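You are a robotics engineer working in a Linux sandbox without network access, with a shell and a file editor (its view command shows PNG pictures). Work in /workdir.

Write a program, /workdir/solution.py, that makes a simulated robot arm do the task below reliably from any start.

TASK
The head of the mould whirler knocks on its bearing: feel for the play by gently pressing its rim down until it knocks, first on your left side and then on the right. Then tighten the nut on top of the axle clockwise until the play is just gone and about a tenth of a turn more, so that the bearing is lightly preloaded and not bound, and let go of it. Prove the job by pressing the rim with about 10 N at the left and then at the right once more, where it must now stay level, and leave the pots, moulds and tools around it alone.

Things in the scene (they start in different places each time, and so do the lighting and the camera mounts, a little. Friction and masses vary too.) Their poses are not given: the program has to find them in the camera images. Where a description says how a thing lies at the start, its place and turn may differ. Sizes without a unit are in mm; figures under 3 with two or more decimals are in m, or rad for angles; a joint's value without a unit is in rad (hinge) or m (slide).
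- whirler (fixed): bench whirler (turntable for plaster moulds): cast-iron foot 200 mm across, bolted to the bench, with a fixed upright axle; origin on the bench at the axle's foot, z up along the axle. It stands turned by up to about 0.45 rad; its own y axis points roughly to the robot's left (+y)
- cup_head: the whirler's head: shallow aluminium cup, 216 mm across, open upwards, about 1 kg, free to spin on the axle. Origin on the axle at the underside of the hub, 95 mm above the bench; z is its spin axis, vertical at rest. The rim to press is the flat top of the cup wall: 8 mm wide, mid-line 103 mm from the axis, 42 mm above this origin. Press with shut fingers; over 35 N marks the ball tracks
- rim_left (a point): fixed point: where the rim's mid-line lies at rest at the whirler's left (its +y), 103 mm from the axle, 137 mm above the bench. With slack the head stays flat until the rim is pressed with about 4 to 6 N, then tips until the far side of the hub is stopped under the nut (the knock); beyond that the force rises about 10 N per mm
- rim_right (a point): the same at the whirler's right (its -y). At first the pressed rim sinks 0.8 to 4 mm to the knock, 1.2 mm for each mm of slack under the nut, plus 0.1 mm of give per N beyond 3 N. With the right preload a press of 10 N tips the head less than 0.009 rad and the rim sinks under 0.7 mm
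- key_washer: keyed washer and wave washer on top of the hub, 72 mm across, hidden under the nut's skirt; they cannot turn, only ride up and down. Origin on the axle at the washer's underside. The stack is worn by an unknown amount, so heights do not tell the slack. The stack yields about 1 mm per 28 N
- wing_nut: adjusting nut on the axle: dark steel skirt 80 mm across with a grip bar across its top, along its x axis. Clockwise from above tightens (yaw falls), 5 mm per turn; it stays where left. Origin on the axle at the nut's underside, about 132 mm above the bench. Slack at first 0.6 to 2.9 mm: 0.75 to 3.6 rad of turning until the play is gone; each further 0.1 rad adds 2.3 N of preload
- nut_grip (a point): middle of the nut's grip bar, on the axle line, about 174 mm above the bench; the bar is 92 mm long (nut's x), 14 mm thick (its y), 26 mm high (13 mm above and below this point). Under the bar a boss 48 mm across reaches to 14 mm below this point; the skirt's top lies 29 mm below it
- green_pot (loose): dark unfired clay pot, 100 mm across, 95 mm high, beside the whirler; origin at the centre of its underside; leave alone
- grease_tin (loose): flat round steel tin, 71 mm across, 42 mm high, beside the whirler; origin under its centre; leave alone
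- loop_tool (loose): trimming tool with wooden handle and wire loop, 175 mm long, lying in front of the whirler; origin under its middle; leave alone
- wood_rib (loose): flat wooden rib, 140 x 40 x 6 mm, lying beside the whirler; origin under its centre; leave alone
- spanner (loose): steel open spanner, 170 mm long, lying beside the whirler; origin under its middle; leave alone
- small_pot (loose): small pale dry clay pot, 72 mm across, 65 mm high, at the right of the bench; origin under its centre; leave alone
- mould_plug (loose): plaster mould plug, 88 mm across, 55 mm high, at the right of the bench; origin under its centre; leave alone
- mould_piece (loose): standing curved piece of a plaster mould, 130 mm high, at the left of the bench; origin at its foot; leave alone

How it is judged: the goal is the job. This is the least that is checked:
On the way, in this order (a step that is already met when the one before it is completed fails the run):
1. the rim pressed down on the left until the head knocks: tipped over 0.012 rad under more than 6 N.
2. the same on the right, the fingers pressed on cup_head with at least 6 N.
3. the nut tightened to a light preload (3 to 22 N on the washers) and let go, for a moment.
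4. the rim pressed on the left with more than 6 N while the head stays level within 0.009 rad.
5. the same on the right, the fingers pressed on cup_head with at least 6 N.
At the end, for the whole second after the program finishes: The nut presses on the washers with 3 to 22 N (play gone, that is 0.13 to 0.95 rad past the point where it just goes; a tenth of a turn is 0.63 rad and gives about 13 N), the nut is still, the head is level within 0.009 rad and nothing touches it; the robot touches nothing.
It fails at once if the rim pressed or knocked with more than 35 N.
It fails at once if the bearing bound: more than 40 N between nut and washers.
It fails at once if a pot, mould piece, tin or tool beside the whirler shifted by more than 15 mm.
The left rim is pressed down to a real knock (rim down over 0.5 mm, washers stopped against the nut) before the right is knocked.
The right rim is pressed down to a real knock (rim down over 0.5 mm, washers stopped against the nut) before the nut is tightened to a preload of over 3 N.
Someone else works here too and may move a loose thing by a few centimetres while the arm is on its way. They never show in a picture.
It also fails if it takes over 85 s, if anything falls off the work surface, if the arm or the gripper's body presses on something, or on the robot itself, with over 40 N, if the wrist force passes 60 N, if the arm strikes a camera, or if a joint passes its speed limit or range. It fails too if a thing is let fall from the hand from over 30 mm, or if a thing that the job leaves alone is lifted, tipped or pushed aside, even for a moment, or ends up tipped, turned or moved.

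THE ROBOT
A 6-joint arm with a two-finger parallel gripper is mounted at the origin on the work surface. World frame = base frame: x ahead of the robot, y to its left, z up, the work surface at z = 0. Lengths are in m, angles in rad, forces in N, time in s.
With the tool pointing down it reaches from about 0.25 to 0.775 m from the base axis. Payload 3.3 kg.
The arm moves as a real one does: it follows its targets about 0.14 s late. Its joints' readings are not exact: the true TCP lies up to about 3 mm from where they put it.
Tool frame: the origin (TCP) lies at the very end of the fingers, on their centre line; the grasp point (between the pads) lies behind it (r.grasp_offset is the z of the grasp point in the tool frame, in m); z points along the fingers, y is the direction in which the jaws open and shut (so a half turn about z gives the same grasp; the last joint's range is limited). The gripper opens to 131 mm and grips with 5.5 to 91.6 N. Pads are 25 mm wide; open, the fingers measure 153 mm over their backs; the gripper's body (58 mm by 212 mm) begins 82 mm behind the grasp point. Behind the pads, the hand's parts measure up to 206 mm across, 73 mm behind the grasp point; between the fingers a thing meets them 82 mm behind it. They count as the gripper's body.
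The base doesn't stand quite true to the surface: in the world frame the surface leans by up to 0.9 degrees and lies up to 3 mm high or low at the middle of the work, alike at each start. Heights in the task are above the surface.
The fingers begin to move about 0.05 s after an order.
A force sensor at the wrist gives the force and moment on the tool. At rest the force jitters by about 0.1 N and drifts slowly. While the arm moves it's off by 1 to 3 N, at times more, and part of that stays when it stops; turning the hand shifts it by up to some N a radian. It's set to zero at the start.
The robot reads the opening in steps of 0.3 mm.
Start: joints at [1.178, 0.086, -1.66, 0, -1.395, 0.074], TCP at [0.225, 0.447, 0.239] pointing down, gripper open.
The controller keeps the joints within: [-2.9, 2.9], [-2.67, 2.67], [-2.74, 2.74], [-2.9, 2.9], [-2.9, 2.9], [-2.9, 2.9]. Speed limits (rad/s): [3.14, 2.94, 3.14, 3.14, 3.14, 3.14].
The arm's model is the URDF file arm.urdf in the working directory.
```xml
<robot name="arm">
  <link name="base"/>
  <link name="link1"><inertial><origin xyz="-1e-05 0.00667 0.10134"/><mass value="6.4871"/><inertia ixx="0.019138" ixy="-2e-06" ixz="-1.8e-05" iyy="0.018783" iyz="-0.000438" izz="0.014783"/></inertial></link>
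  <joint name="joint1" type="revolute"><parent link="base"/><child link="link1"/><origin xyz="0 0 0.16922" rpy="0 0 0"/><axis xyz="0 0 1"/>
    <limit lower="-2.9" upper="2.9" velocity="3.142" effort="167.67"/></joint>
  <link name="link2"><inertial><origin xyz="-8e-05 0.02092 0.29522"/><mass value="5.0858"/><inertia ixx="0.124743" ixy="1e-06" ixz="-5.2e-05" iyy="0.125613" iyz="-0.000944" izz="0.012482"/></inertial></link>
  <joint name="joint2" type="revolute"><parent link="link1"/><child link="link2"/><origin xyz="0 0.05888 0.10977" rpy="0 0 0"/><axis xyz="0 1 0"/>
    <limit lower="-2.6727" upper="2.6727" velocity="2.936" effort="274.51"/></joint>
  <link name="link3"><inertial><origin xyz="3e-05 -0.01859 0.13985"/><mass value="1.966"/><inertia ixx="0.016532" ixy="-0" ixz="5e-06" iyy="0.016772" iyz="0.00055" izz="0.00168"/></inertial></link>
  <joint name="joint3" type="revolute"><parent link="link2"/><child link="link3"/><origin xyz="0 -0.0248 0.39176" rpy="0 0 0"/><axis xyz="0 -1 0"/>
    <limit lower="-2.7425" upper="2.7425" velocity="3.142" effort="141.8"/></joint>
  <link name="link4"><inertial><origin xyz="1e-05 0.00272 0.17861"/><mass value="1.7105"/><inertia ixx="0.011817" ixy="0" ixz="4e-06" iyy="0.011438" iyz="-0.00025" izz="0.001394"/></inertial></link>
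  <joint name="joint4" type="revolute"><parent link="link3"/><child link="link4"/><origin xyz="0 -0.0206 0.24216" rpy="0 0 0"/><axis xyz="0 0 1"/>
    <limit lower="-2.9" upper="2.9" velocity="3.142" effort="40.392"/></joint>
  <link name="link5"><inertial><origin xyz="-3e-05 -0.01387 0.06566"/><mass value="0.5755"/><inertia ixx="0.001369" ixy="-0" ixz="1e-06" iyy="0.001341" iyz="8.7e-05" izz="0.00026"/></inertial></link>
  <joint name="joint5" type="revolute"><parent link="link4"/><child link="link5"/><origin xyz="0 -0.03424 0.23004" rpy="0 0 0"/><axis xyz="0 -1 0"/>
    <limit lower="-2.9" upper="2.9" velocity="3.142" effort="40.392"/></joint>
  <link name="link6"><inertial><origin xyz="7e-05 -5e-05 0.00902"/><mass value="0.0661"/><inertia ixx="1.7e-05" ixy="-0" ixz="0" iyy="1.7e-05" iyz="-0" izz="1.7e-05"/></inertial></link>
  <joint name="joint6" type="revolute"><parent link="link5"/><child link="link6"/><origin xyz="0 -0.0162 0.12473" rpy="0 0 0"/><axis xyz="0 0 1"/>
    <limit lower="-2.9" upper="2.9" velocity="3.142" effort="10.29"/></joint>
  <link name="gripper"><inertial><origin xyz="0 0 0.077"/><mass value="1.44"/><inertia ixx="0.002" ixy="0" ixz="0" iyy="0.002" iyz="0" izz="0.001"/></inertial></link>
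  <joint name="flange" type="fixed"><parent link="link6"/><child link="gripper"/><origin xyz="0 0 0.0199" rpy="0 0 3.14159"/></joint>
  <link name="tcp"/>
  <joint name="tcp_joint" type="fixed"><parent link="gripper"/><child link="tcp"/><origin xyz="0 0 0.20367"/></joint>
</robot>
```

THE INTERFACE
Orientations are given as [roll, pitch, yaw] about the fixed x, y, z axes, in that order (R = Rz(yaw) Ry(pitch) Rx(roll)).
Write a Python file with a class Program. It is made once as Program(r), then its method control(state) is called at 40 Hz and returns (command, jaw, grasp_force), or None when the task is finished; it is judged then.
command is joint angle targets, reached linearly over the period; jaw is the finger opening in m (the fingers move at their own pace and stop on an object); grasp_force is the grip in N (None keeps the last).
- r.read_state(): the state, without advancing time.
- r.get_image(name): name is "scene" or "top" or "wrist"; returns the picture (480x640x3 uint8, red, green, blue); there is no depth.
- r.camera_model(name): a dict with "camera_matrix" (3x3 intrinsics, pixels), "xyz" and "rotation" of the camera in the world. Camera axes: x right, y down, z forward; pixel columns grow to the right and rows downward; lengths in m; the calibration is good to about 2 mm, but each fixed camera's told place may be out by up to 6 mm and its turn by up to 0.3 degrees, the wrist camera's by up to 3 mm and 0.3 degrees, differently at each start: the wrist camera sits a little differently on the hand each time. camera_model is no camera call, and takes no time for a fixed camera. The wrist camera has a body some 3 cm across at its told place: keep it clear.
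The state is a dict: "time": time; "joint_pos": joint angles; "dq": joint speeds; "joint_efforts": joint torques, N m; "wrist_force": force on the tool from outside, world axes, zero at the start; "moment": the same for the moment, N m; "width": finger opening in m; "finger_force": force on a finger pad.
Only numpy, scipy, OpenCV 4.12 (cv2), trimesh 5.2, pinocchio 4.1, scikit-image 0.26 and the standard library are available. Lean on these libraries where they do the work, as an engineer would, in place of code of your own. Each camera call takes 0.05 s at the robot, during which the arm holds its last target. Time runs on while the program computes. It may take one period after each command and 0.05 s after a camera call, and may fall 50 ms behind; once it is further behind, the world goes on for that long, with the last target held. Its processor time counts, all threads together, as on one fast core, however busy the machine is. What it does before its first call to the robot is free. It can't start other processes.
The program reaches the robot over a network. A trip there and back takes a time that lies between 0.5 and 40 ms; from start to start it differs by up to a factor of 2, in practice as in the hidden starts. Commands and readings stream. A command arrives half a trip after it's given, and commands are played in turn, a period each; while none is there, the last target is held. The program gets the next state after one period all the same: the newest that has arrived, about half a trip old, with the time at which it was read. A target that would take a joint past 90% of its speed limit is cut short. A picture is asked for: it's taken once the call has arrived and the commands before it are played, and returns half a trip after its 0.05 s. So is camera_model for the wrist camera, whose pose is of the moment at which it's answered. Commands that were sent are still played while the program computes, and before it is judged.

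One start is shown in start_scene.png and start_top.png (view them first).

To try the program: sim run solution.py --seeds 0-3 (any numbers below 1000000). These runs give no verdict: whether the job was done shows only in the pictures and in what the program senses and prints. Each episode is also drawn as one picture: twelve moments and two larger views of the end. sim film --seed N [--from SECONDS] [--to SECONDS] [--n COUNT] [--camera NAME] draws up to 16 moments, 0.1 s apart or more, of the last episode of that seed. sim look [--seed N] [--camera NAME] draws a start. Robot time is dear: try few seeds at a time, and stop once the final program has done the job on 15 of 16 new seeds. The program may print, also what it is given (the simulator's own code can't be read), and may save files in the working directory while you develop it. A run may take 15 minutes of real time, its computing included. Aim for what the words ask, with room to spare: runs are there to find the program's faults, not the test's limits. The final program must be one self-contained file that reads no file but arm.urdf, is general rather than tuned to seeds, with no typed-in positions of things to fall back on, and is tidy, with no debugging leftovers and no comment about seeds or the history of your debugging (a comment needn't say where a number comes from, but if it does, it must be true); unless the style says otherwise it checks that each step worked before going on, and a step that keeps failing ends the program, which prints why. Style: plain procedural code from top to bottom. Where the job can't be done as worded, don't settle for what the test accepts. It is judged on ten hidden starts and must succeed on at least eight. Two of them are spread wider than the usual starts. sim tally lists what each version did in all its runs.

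View /workdir/start_scene.png

View /workdir/start_top.png

```bash
cd /workdir; ls -la; sim --help; sim run --help; sim look --help; sim film --help; nproc
```

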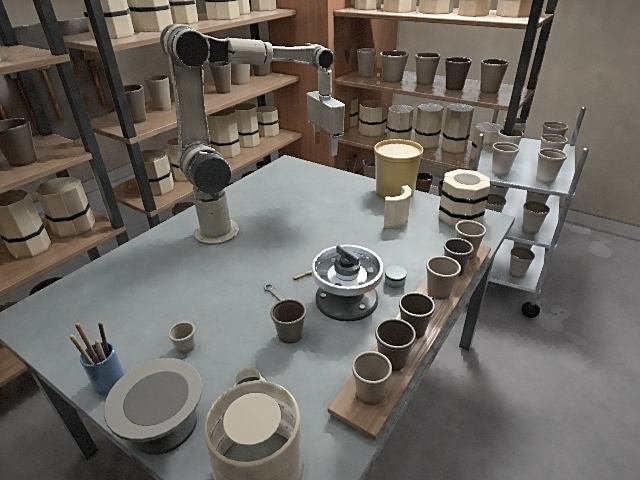

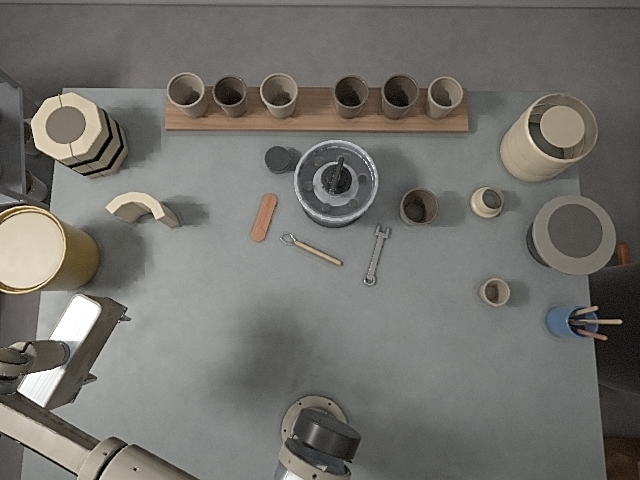

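```text
total 916
drwxr-xr-x  3 agent agent   4096 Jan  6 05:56 .
drwxr-xr-x 23 root  root    4096 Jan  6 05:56 ..
-rw-r--r--  1 agent agent   3051 Jan  1  1970 arm.urdf
drwxr-xr-x  2 agent agent   4096 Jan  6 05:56 pics
-rw-r--r--  1 agent agent 480935 Jan  1  1970 start_scene.png
-rw-r--r--  1 agent agent 436370 Jan  1  1970 start_top.png
usage: sim [-h] {run,look,film,tally} ...

positional arguments:
  {run,look,film,tally}

options:
  -h, --help            show this help message and exit
usage: sim run [-h] [--seeds SEEDS] [--film] program

positional arguments:
  program

options:
  -h, --help     show this help message and exit
  --seeds SEEDS
  --film
usage: sim look [-h] [--seed SEED] [--camera CAMERA]

options:
  -h, --help       show this help message and exit
  --seed SEED
  --camera CAMERA
usage: sim film [-h] [--seed SEED] [--from START] [--to STOP] [--n N]
                [--camera CAMERA]

options:
  -h, --help       show this help message and exit
  --seed SEED
  --from START
  --to STOP
  --n N
  --camera CAMERA
4
```

```bash
cd /workdir; sim look --seed 1 --camera wrist; sim look --seed 1 --camera top; sim look --seed 2 --camera top; ls pics; sim tally
cat > probe.py <<'E'
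import numpy as np, cv2, pickle
class Program:
    def __init__(s,r):
        s.r=r
    def control(s,st):
        print(st, s.r.grasp_offset, [a for a in dir(s.r) if not a.startswith('_')])
        for n in ['scene','top','wrist']:
            print(n,s.r.camera_model(n))
        return None
E
sim run probe.py --seeds 0
```

```text
picture: /workdir/pics/look_1.png
picture: /workdir/pics/look_2.png
picture: /workdir/pics/look_3.png
look_1.png
look_2.png
look_3.png
no runs yet
seed 0: ran (1.32 s)
  peaks (forces smoothed over 0.04 s; joint_speed as a share of its limit): {'wrist_N': 0.02, 'joint_speed': 0.0}
  printed:
    {'time': 0.0, 'joint_pos': array([ 1.17798198e+00,  8.64780514e-02, -1.66074521e+00,  1.24043526e-04,
           -1.39520086e+00,  7.39374184e-02]), 'dq': array([ 0.00038392, -0.00018036, -0.00133297, -0.00026121, -0.00020036,
           -0.00033053]), 'joint_efforts': array([-2.67748083e-01, -2.20625173e+01,  1.91228286e+01, -9.91792873e-01,
            6.03344599e-03,  1.68245977e-03]), 'wrist_force': array([0., 0., 0.]), 'moment': array([-3.12680559e-05, -4.39951536e-04,  2.66131260e-04]), 'finger_force': 0.0, 'width': 0.1311} -0.0115 ['MotionError', 'camera_model', 'get_image', 'grasp_offset', 'read_state']
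    scene {'camera_matrix': array([[432.77043588,   0.        , 321.39627876],
           [  0.        , 432.77043588, 240.65497289],
           [  0.        ,   0.        ,   1.        ]]), 'xyz': array([ 1.16633973, -0.92587587,  0.93990917]), 'rotation': array([-2.1856858 ,  0.01136472,  0.61854514])}
    top {'camera_matrix': array([[461.98426106,   0.        , 318.6989606 ],
           [  0.        , 461.98426106, 235.68617393],
           [  0.        ,   0.        ,   1.        ]]), 'xyz': array([0.32071327, 0.00893229, 1.2494724 ]), 'rotation': array([-2.98761117, -0.00584239, -1.57805527])}
    wrist {'camera_matrix': array([[504.03863784,   0.        , 319.38699587],
           [  0.        , 504.03863784, 241.31050362],
           [  0.        ,   0.        ,   1.        ]]), 'xyz': array([0.25636878, 0.50522008, 0.4212716 ]), 'rotation': array([ 2.91761000e+00, -1.15496575e-03, -4.66807410e-01])}
1 run
```

View /workdir/pics/look_1.png

View /workdir/pics/look_2.png

View /workdir/pics/look_3.png

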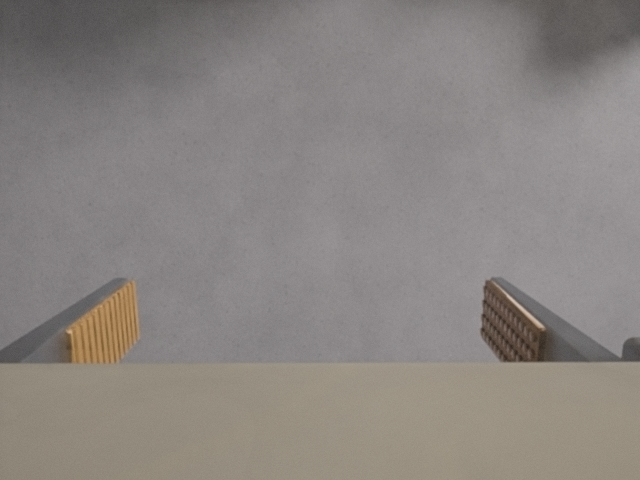

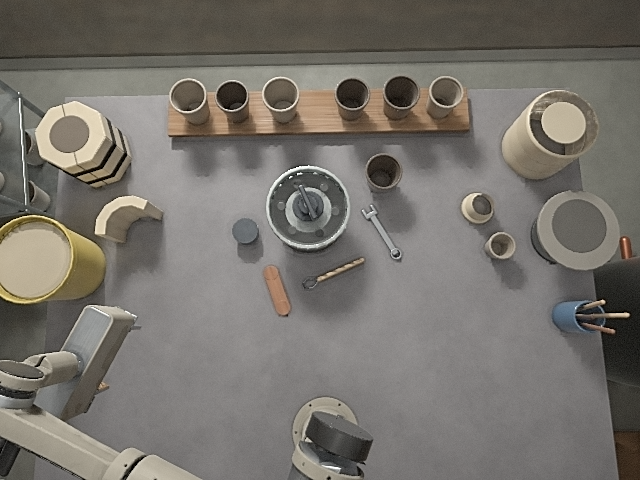

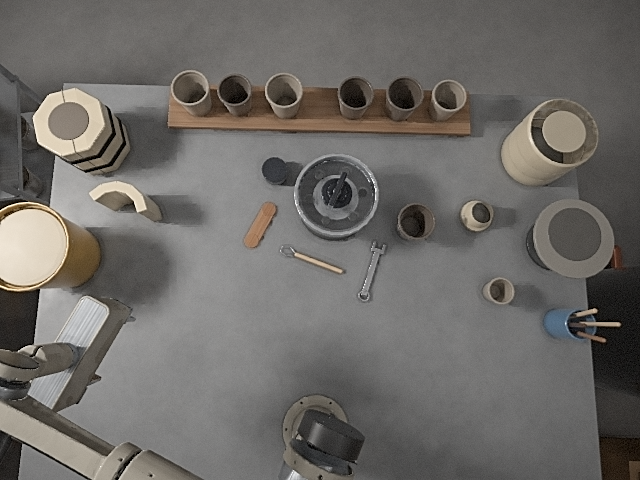

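```bash
cd /workdir; mkdir -p data; cat > base.py <<'E'
import cv2
import numpy as np
import pinocchio as pin
from scipy import ndimage, optimize
from scipy.spatial.transform import Rotation
import pickle, os, time

DT = 0.025
MODEL = pin.buildModelFromUrdf("arm.urdf")
DATA = MODEL.createData()
TCP = MODEL.getFrameId("tcp")
RIM_Z=0.137
def fk(q):
    pin.framesForwardKinematics(MODEL, DATA, np.asarray(q,float))
    return DATA.oMf[TCP].copy()
def down(yaw):
    return Rotation.from_euler("xyz",[np.pi,0,yaw]).as_matrix()
def ik(p,yaw,q):
    q=q.copy(); R=down(yaw)
    for _ in range(30):
        T=fk(q)
        e=np.r_[p-T.translation,pin.log3(R@T.rotation.T)]
        if np.abs(e).max()<1e-7: break
        J=pin.computeFrameJacobian(MODEL,DATA,q,TCP,pin.LOCAL_WORLD_ALIGNED)
        d=np.linalg.solve(J,e); q+=d*min(1,0.3/np.abs(d).max())
    return q
def project(cam,P):
    R=Rotation.from_euler("xyz",cam["rotation"]).as_matrix()
    c=(P-cam["xyz"])@R@cam["camera_matrix"].T
    return c[...,:2]/c[...,2:]
def sample(img,cam,P):
    uv=project(cam,P).astype(np.float32)
    return cv2.remap(img,uv[...,0],uv[...,1],cv2.INTER_LINEAR)
def plan(img,cam,c,z,half,step):
    a=np.arange(-half,half+step/2,step)
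    X,Y=np.meshgrid(c[0]+a,c[1]+a,indexing="ij")
    P=np.dstack([X,Y,np.full_like(X,z)])
    return sample(img,cam,P),P
def coarse(img,cam):
    g=cv2.cvtColor(img,cv2.COLOR_RGB2GRAY).astype(np.float32)
    st=0.002
    v,P=plan(np.log(g+10),cam,(0.45,0),RIM_Z,0.6,st)
    tot=np.zeros_like(v)
    for a in np.arange(48)*np.pi/24:
        u=np.array([np.cos(a),np.sin(a)])/st
        def at(r):
            M=np.float32([[1,0,r*u[1]],[0,1,r*u[0]]])
            return cv2.warpAffine(v,M,v.shape[::-1],flags=cv2.INTER_LINEAR|cv2.WARP_INVERSE_MAP,borderMode=cv2.BORDER_REPLICATE)
        tot+=np.clip(at(.103)-np.maximum(at(.094),at(.112)),-.2,.2)
    tot/=48
    i=np.unravel_index(tot.argmax(),tot.shape)
    t2=tot.copy(); t2[np.linalg.norm(P-P[i],axis=2)<0.03]=-1
    return P[i],tot[i],t2.max()
E
cat base.py > p1.py; cat >> p1.py <<'E'
class Program:
    def __init__(s,r):
        s.r=r; s.g=None
    def control(s,st):
        s.st=st
        if s.g is None: s.g=s.run()
        return next(s.g,None)
    def move(s,p,yaw,T):
        p0,y0=s.p.copy(),s.yaw; n=int(T/DT)
        for i in range(1,n+1):
            t=i/n; t=t**3*(10-15*t+6*t*t)
            s.p=p0+(p-p0)*t; s.yaw=y0+(yaw-y0)*t
            yield s.cmd()
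    def cmd(s):
        s.q=ik(s.p,s.yaw,s.q); s.log.append((s.st,s.p.copy(),s.yaw)); return s.q,s.jaw,40
    def wait(s,T):
        for i in range(int(T/DT)): yield s.cmd()
    def shot(s,n):
        s.shots.append((n,s.r.get_image(n),s.r.camera_model(n),s.st['joint_pos'])); return s.shots[-1][1:3]
    def run(s):
        s.log=[];s.shots=[]
        s.q=s.st['joint_pos'].copy(); T=fk(s.q); s.p=T.translation.copy(); s.yaw=Rotation.from_matrix(T.rotation).as_euler('xyz')[2]; s.jaw=0.131
        print(Rotation.from_matrix(T.rotation).as_euler('xyz'))
        c,a,b=coarse(*s.shot('top')); print(c,a,b)
        s.shot('scene')
        R=down(s.yaw); 
        s.q=ik(s.p,s.yaw,s.q); print(s.q-s.st['joint_pos'])
        yield
E
python - <<'E'
from base import *
q=np.array([1.178, 0.086, -1.66, 0, -1.395, 0.074]);T=fk(q);print(T,Rotation.from_matrix(T.rotation).as_euler('xyz'))
cam=dict(camera_matrix=np.array([[462,0,318.7],[0,462,235.7],[0,0,1]]),xyz=np.array([0.3207,0.0089,1.2495]),rotation=[-2.9876,-0.0058,-1.578])
for f in ['start_top.png','pics/look_2.png','pics/look_3.png']:
    t=time.time();print(coarse(cv2.imread(f)[...,::-1].copy(),cam),time.time()-t)
print(T.actInv(np.array([0.25636878, 0.50522008, 0.4212716 ])))
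y=Rotation.from_matrix(T.rotation).as_euler('xyz')[2]
for yy in np.linspace(y,y+3,4): print(yy,ik(np.array([.55,0,.25]),yy,q))
E
```

```text
  R =
    0.450025     0.893016  0.000226852
    0.893016    -0.450025  0.000547518
 0.000591032 -4.38148e-05           -1
  p = 0.225083 0.446691 0.238694
 [-3.14154884e+00 -5.91031761e-04  1.10400264e+00]
(array([ 0.634, -0.042,  0.137]), np.float32(0.19586115), np.float32(0.009293848)) 0.35222911834716797
(array([0.568, 0.028, 0.137]), np.float32(0.15990564), np.float32(0.014372006)) 0.2818117141723633
(array([ 0.598, -0.042,  0.137]), np.float32(0.16877334), np.float32(0.016886182)) 0.26386260986328125
[ 0.06645509  0.00159092 -0.18253877]
1.1040026406418275 [ 6.72506805e-02  2.08038089e-01 -1.49871861e+00  3.10368896e-15
 -1.43483596e+00 -1.03674931e+00]
2.1040026406418275 [ 6.72506718e-02  2.08038047e-01 -1.49871866e+00  3.02760103e-12
 -1.43483595e+00 -2.03674932e+00]
3.104002640641827 [ 6.72506805e-02  2.08038089e-01 -1.49871861e+00 -1.14847779e-15
 -1.43483596e+00 -3.03674931e+00]
4.104002640641827 [ 6.72506805e-02  2.08038089e-01 -1.49871861e+00 -2.83687164e-14
 -1.43483596e+00 -4.03674931e+00]
```

```bash
cd /workdir; python - <<'E'
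s=open('p1.py').read()
i=s.index("        R=down(s.yaw); ")
s=s[:i]+'''        s.jaw=0.131
        yield from s.move(np.array([c[0]-.12,c[1]+.2,.30]),s.yaw,1.5)
        yield from s.wait(.4); s.shot('wrist')
        yield from s.move(np.array([c[0],c[1],.29]),np.pi/2,1.5)
        yield from s.wait(.5); s.shot('wrist')
        yield from s.move(np.array([c[0],c[1],.29]),-np.pi/2,2.5)
        yield from s.wait(.5); s.shot('wrist')
        s.jaw=0
        yield from s.move(np.array([c[0]-.2,c[1],.25]),0,2)
        yield from s.wait(.5); s.shot('wrist')
        pickle.dump((c,s.shots,s.log),open('data/a%d.pk'%len(os.listdir('data')),'wb'))
'''
open('p1.py','w').write(s)
E
sim run p1.py --seeds 0-2; cat > v.py <<'E'
import pickle,cv2,numpy as np,sys
rows=[]
for k in range(3):
    c,sh,log=pickle.load(open(f'data/a{k}.pk','rb'))
    rows.append(np.hstack([s[1] for s in sh[2:]]))
cv2.imwrite('v.png',cv2.resize(np.vstack(rows),None,fx=.75,fy=.75,interpolation=cv2.INTER_AREA)[...,::-1])
E
python v.py
```

View /workdir/v.png

```text
seed 0: ran (11.37 s, 0.22 s of it while the program computed)
  peaks (forces smoothed over 0.04 s; joint_speed as a share of its limit): {'wrist_N': 1.58, 'joint_speed': 0.74}
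  printed:
    [-3.14153229e+00  8.38225297e-04  1.10402552e+00]
    [ 0.586 -0.082  0.137] 0.19941147 0.019862145
seed 1: ran (11.4 s, 0.24 s of it while the program computed)
  peaks (forces smoothed over 0.04 s; joint_speed as a share of its limit): {'wrist_N': 1.23, 'joint_speed': 0.74}
  printed:
    [-3.14156523e+00  8.95124481e-04  1.10398260e+00]
    [0.566 0.042 0.137] 0.19999991 0.013981999
seed 2: ran (11.42 s, 0.25 s of it while the program computed)
  peaks (forces smoothed over 0.04 s; joint_speed as a share of its limit): {'wrist_N': 1.51, 'joint_speed': 0.74}
  printed:
    [-3.14154045e+00  9.10976771e-04  1.10399387e+00]
    [ 0.606 -0.04   0.137] 0.19643112 0.01946341
seed 0 drawn, picture: /workdir/pics/film_4_0.png
seed 1 drawn, picture: /workdir/pics/film_4_1.png
seed 2 drawn, picture: /workdir/pics/film_4_2.png
3 run
```

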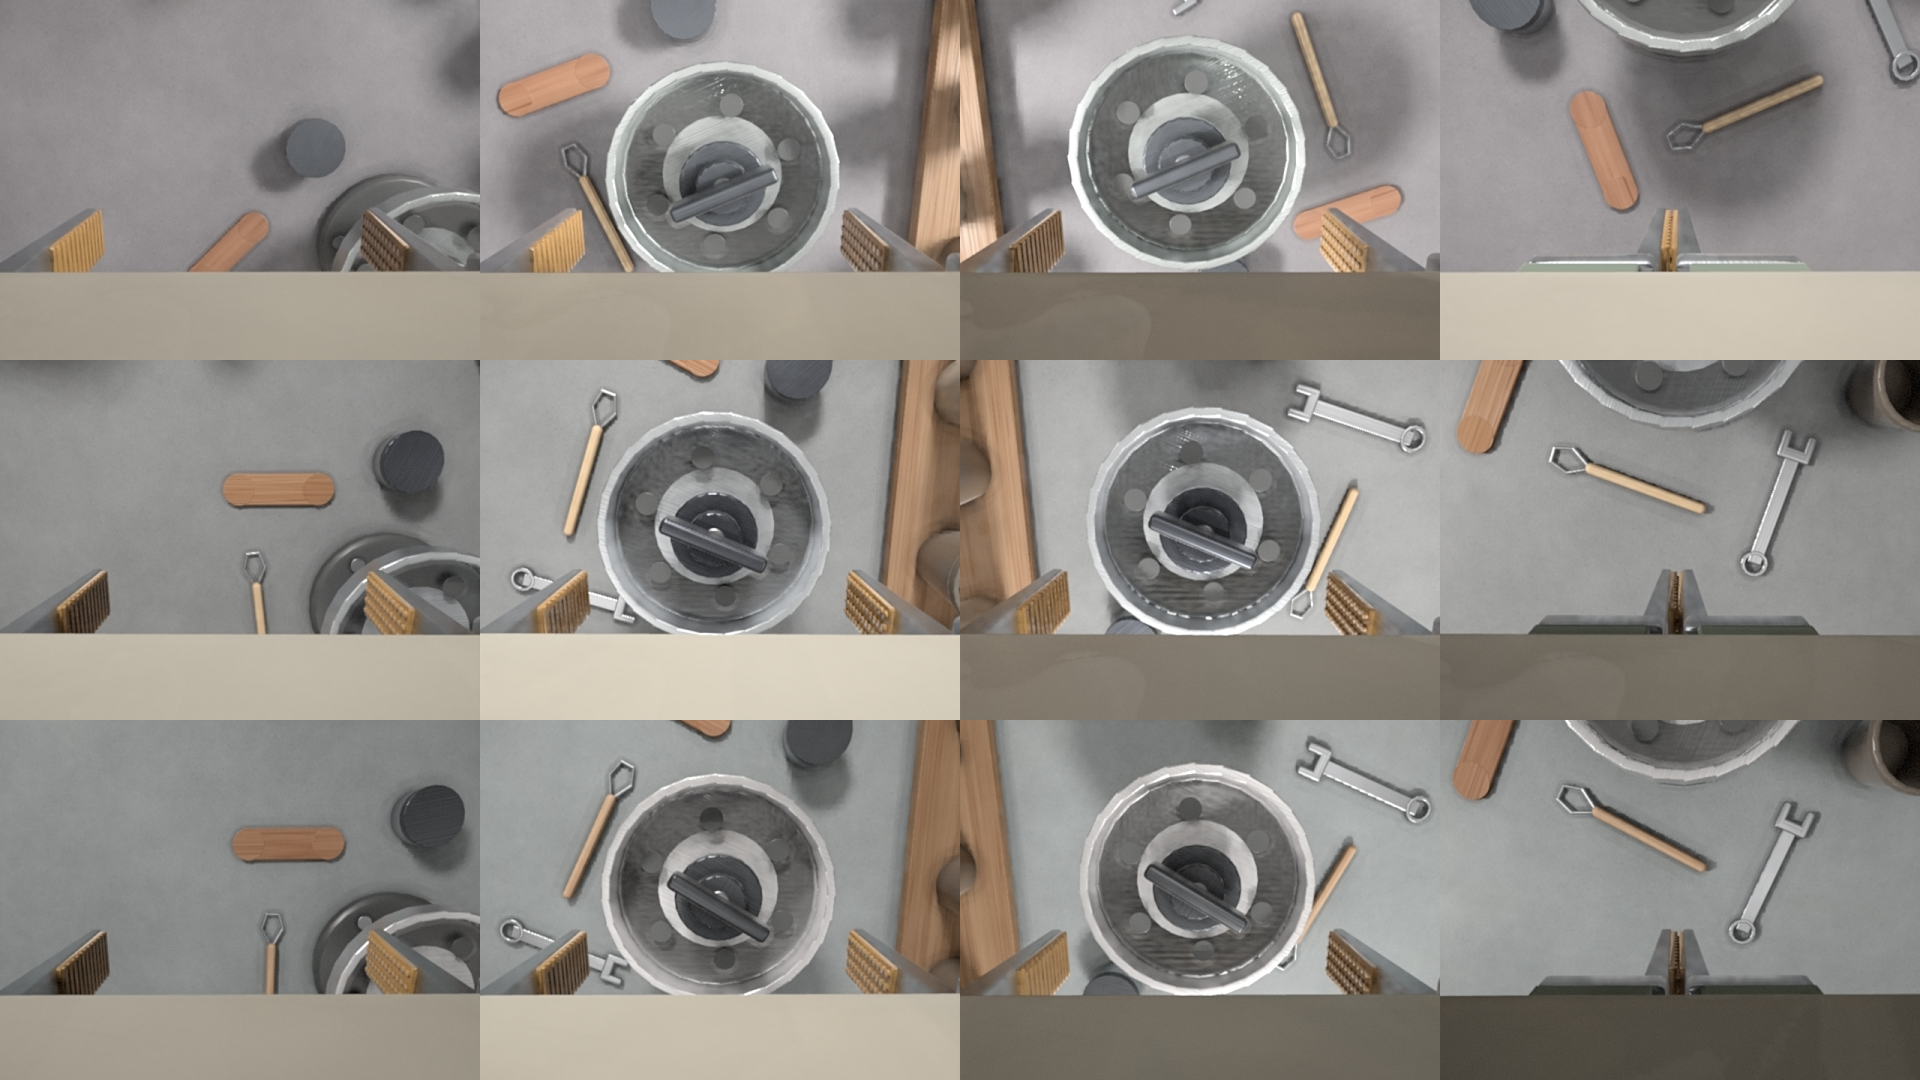

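```bash
cd /workdir; cat > v.py <<'E'
from base import *
rows=[]
for k in range(3):
    c,sh,log=pickle.load(open(f'data/a{k}.pk','rb'))
    r=[]
    for i,z in [(1,.02),(2,.02),(3,.137),(3,.185),(4,.185)]:
        v,P=plan(sh[i][1],sh[i][2],c,z,.12 if z<.18 else .06,.00064 if z<.18 else .00032); r.append(v[::-1,::-1])
    rows.append(np.hstack(r))
cv2.imwrite('v.png',np.vstack(rows)[...,::-1])
E
python v.py
```

View /workdir/v.png

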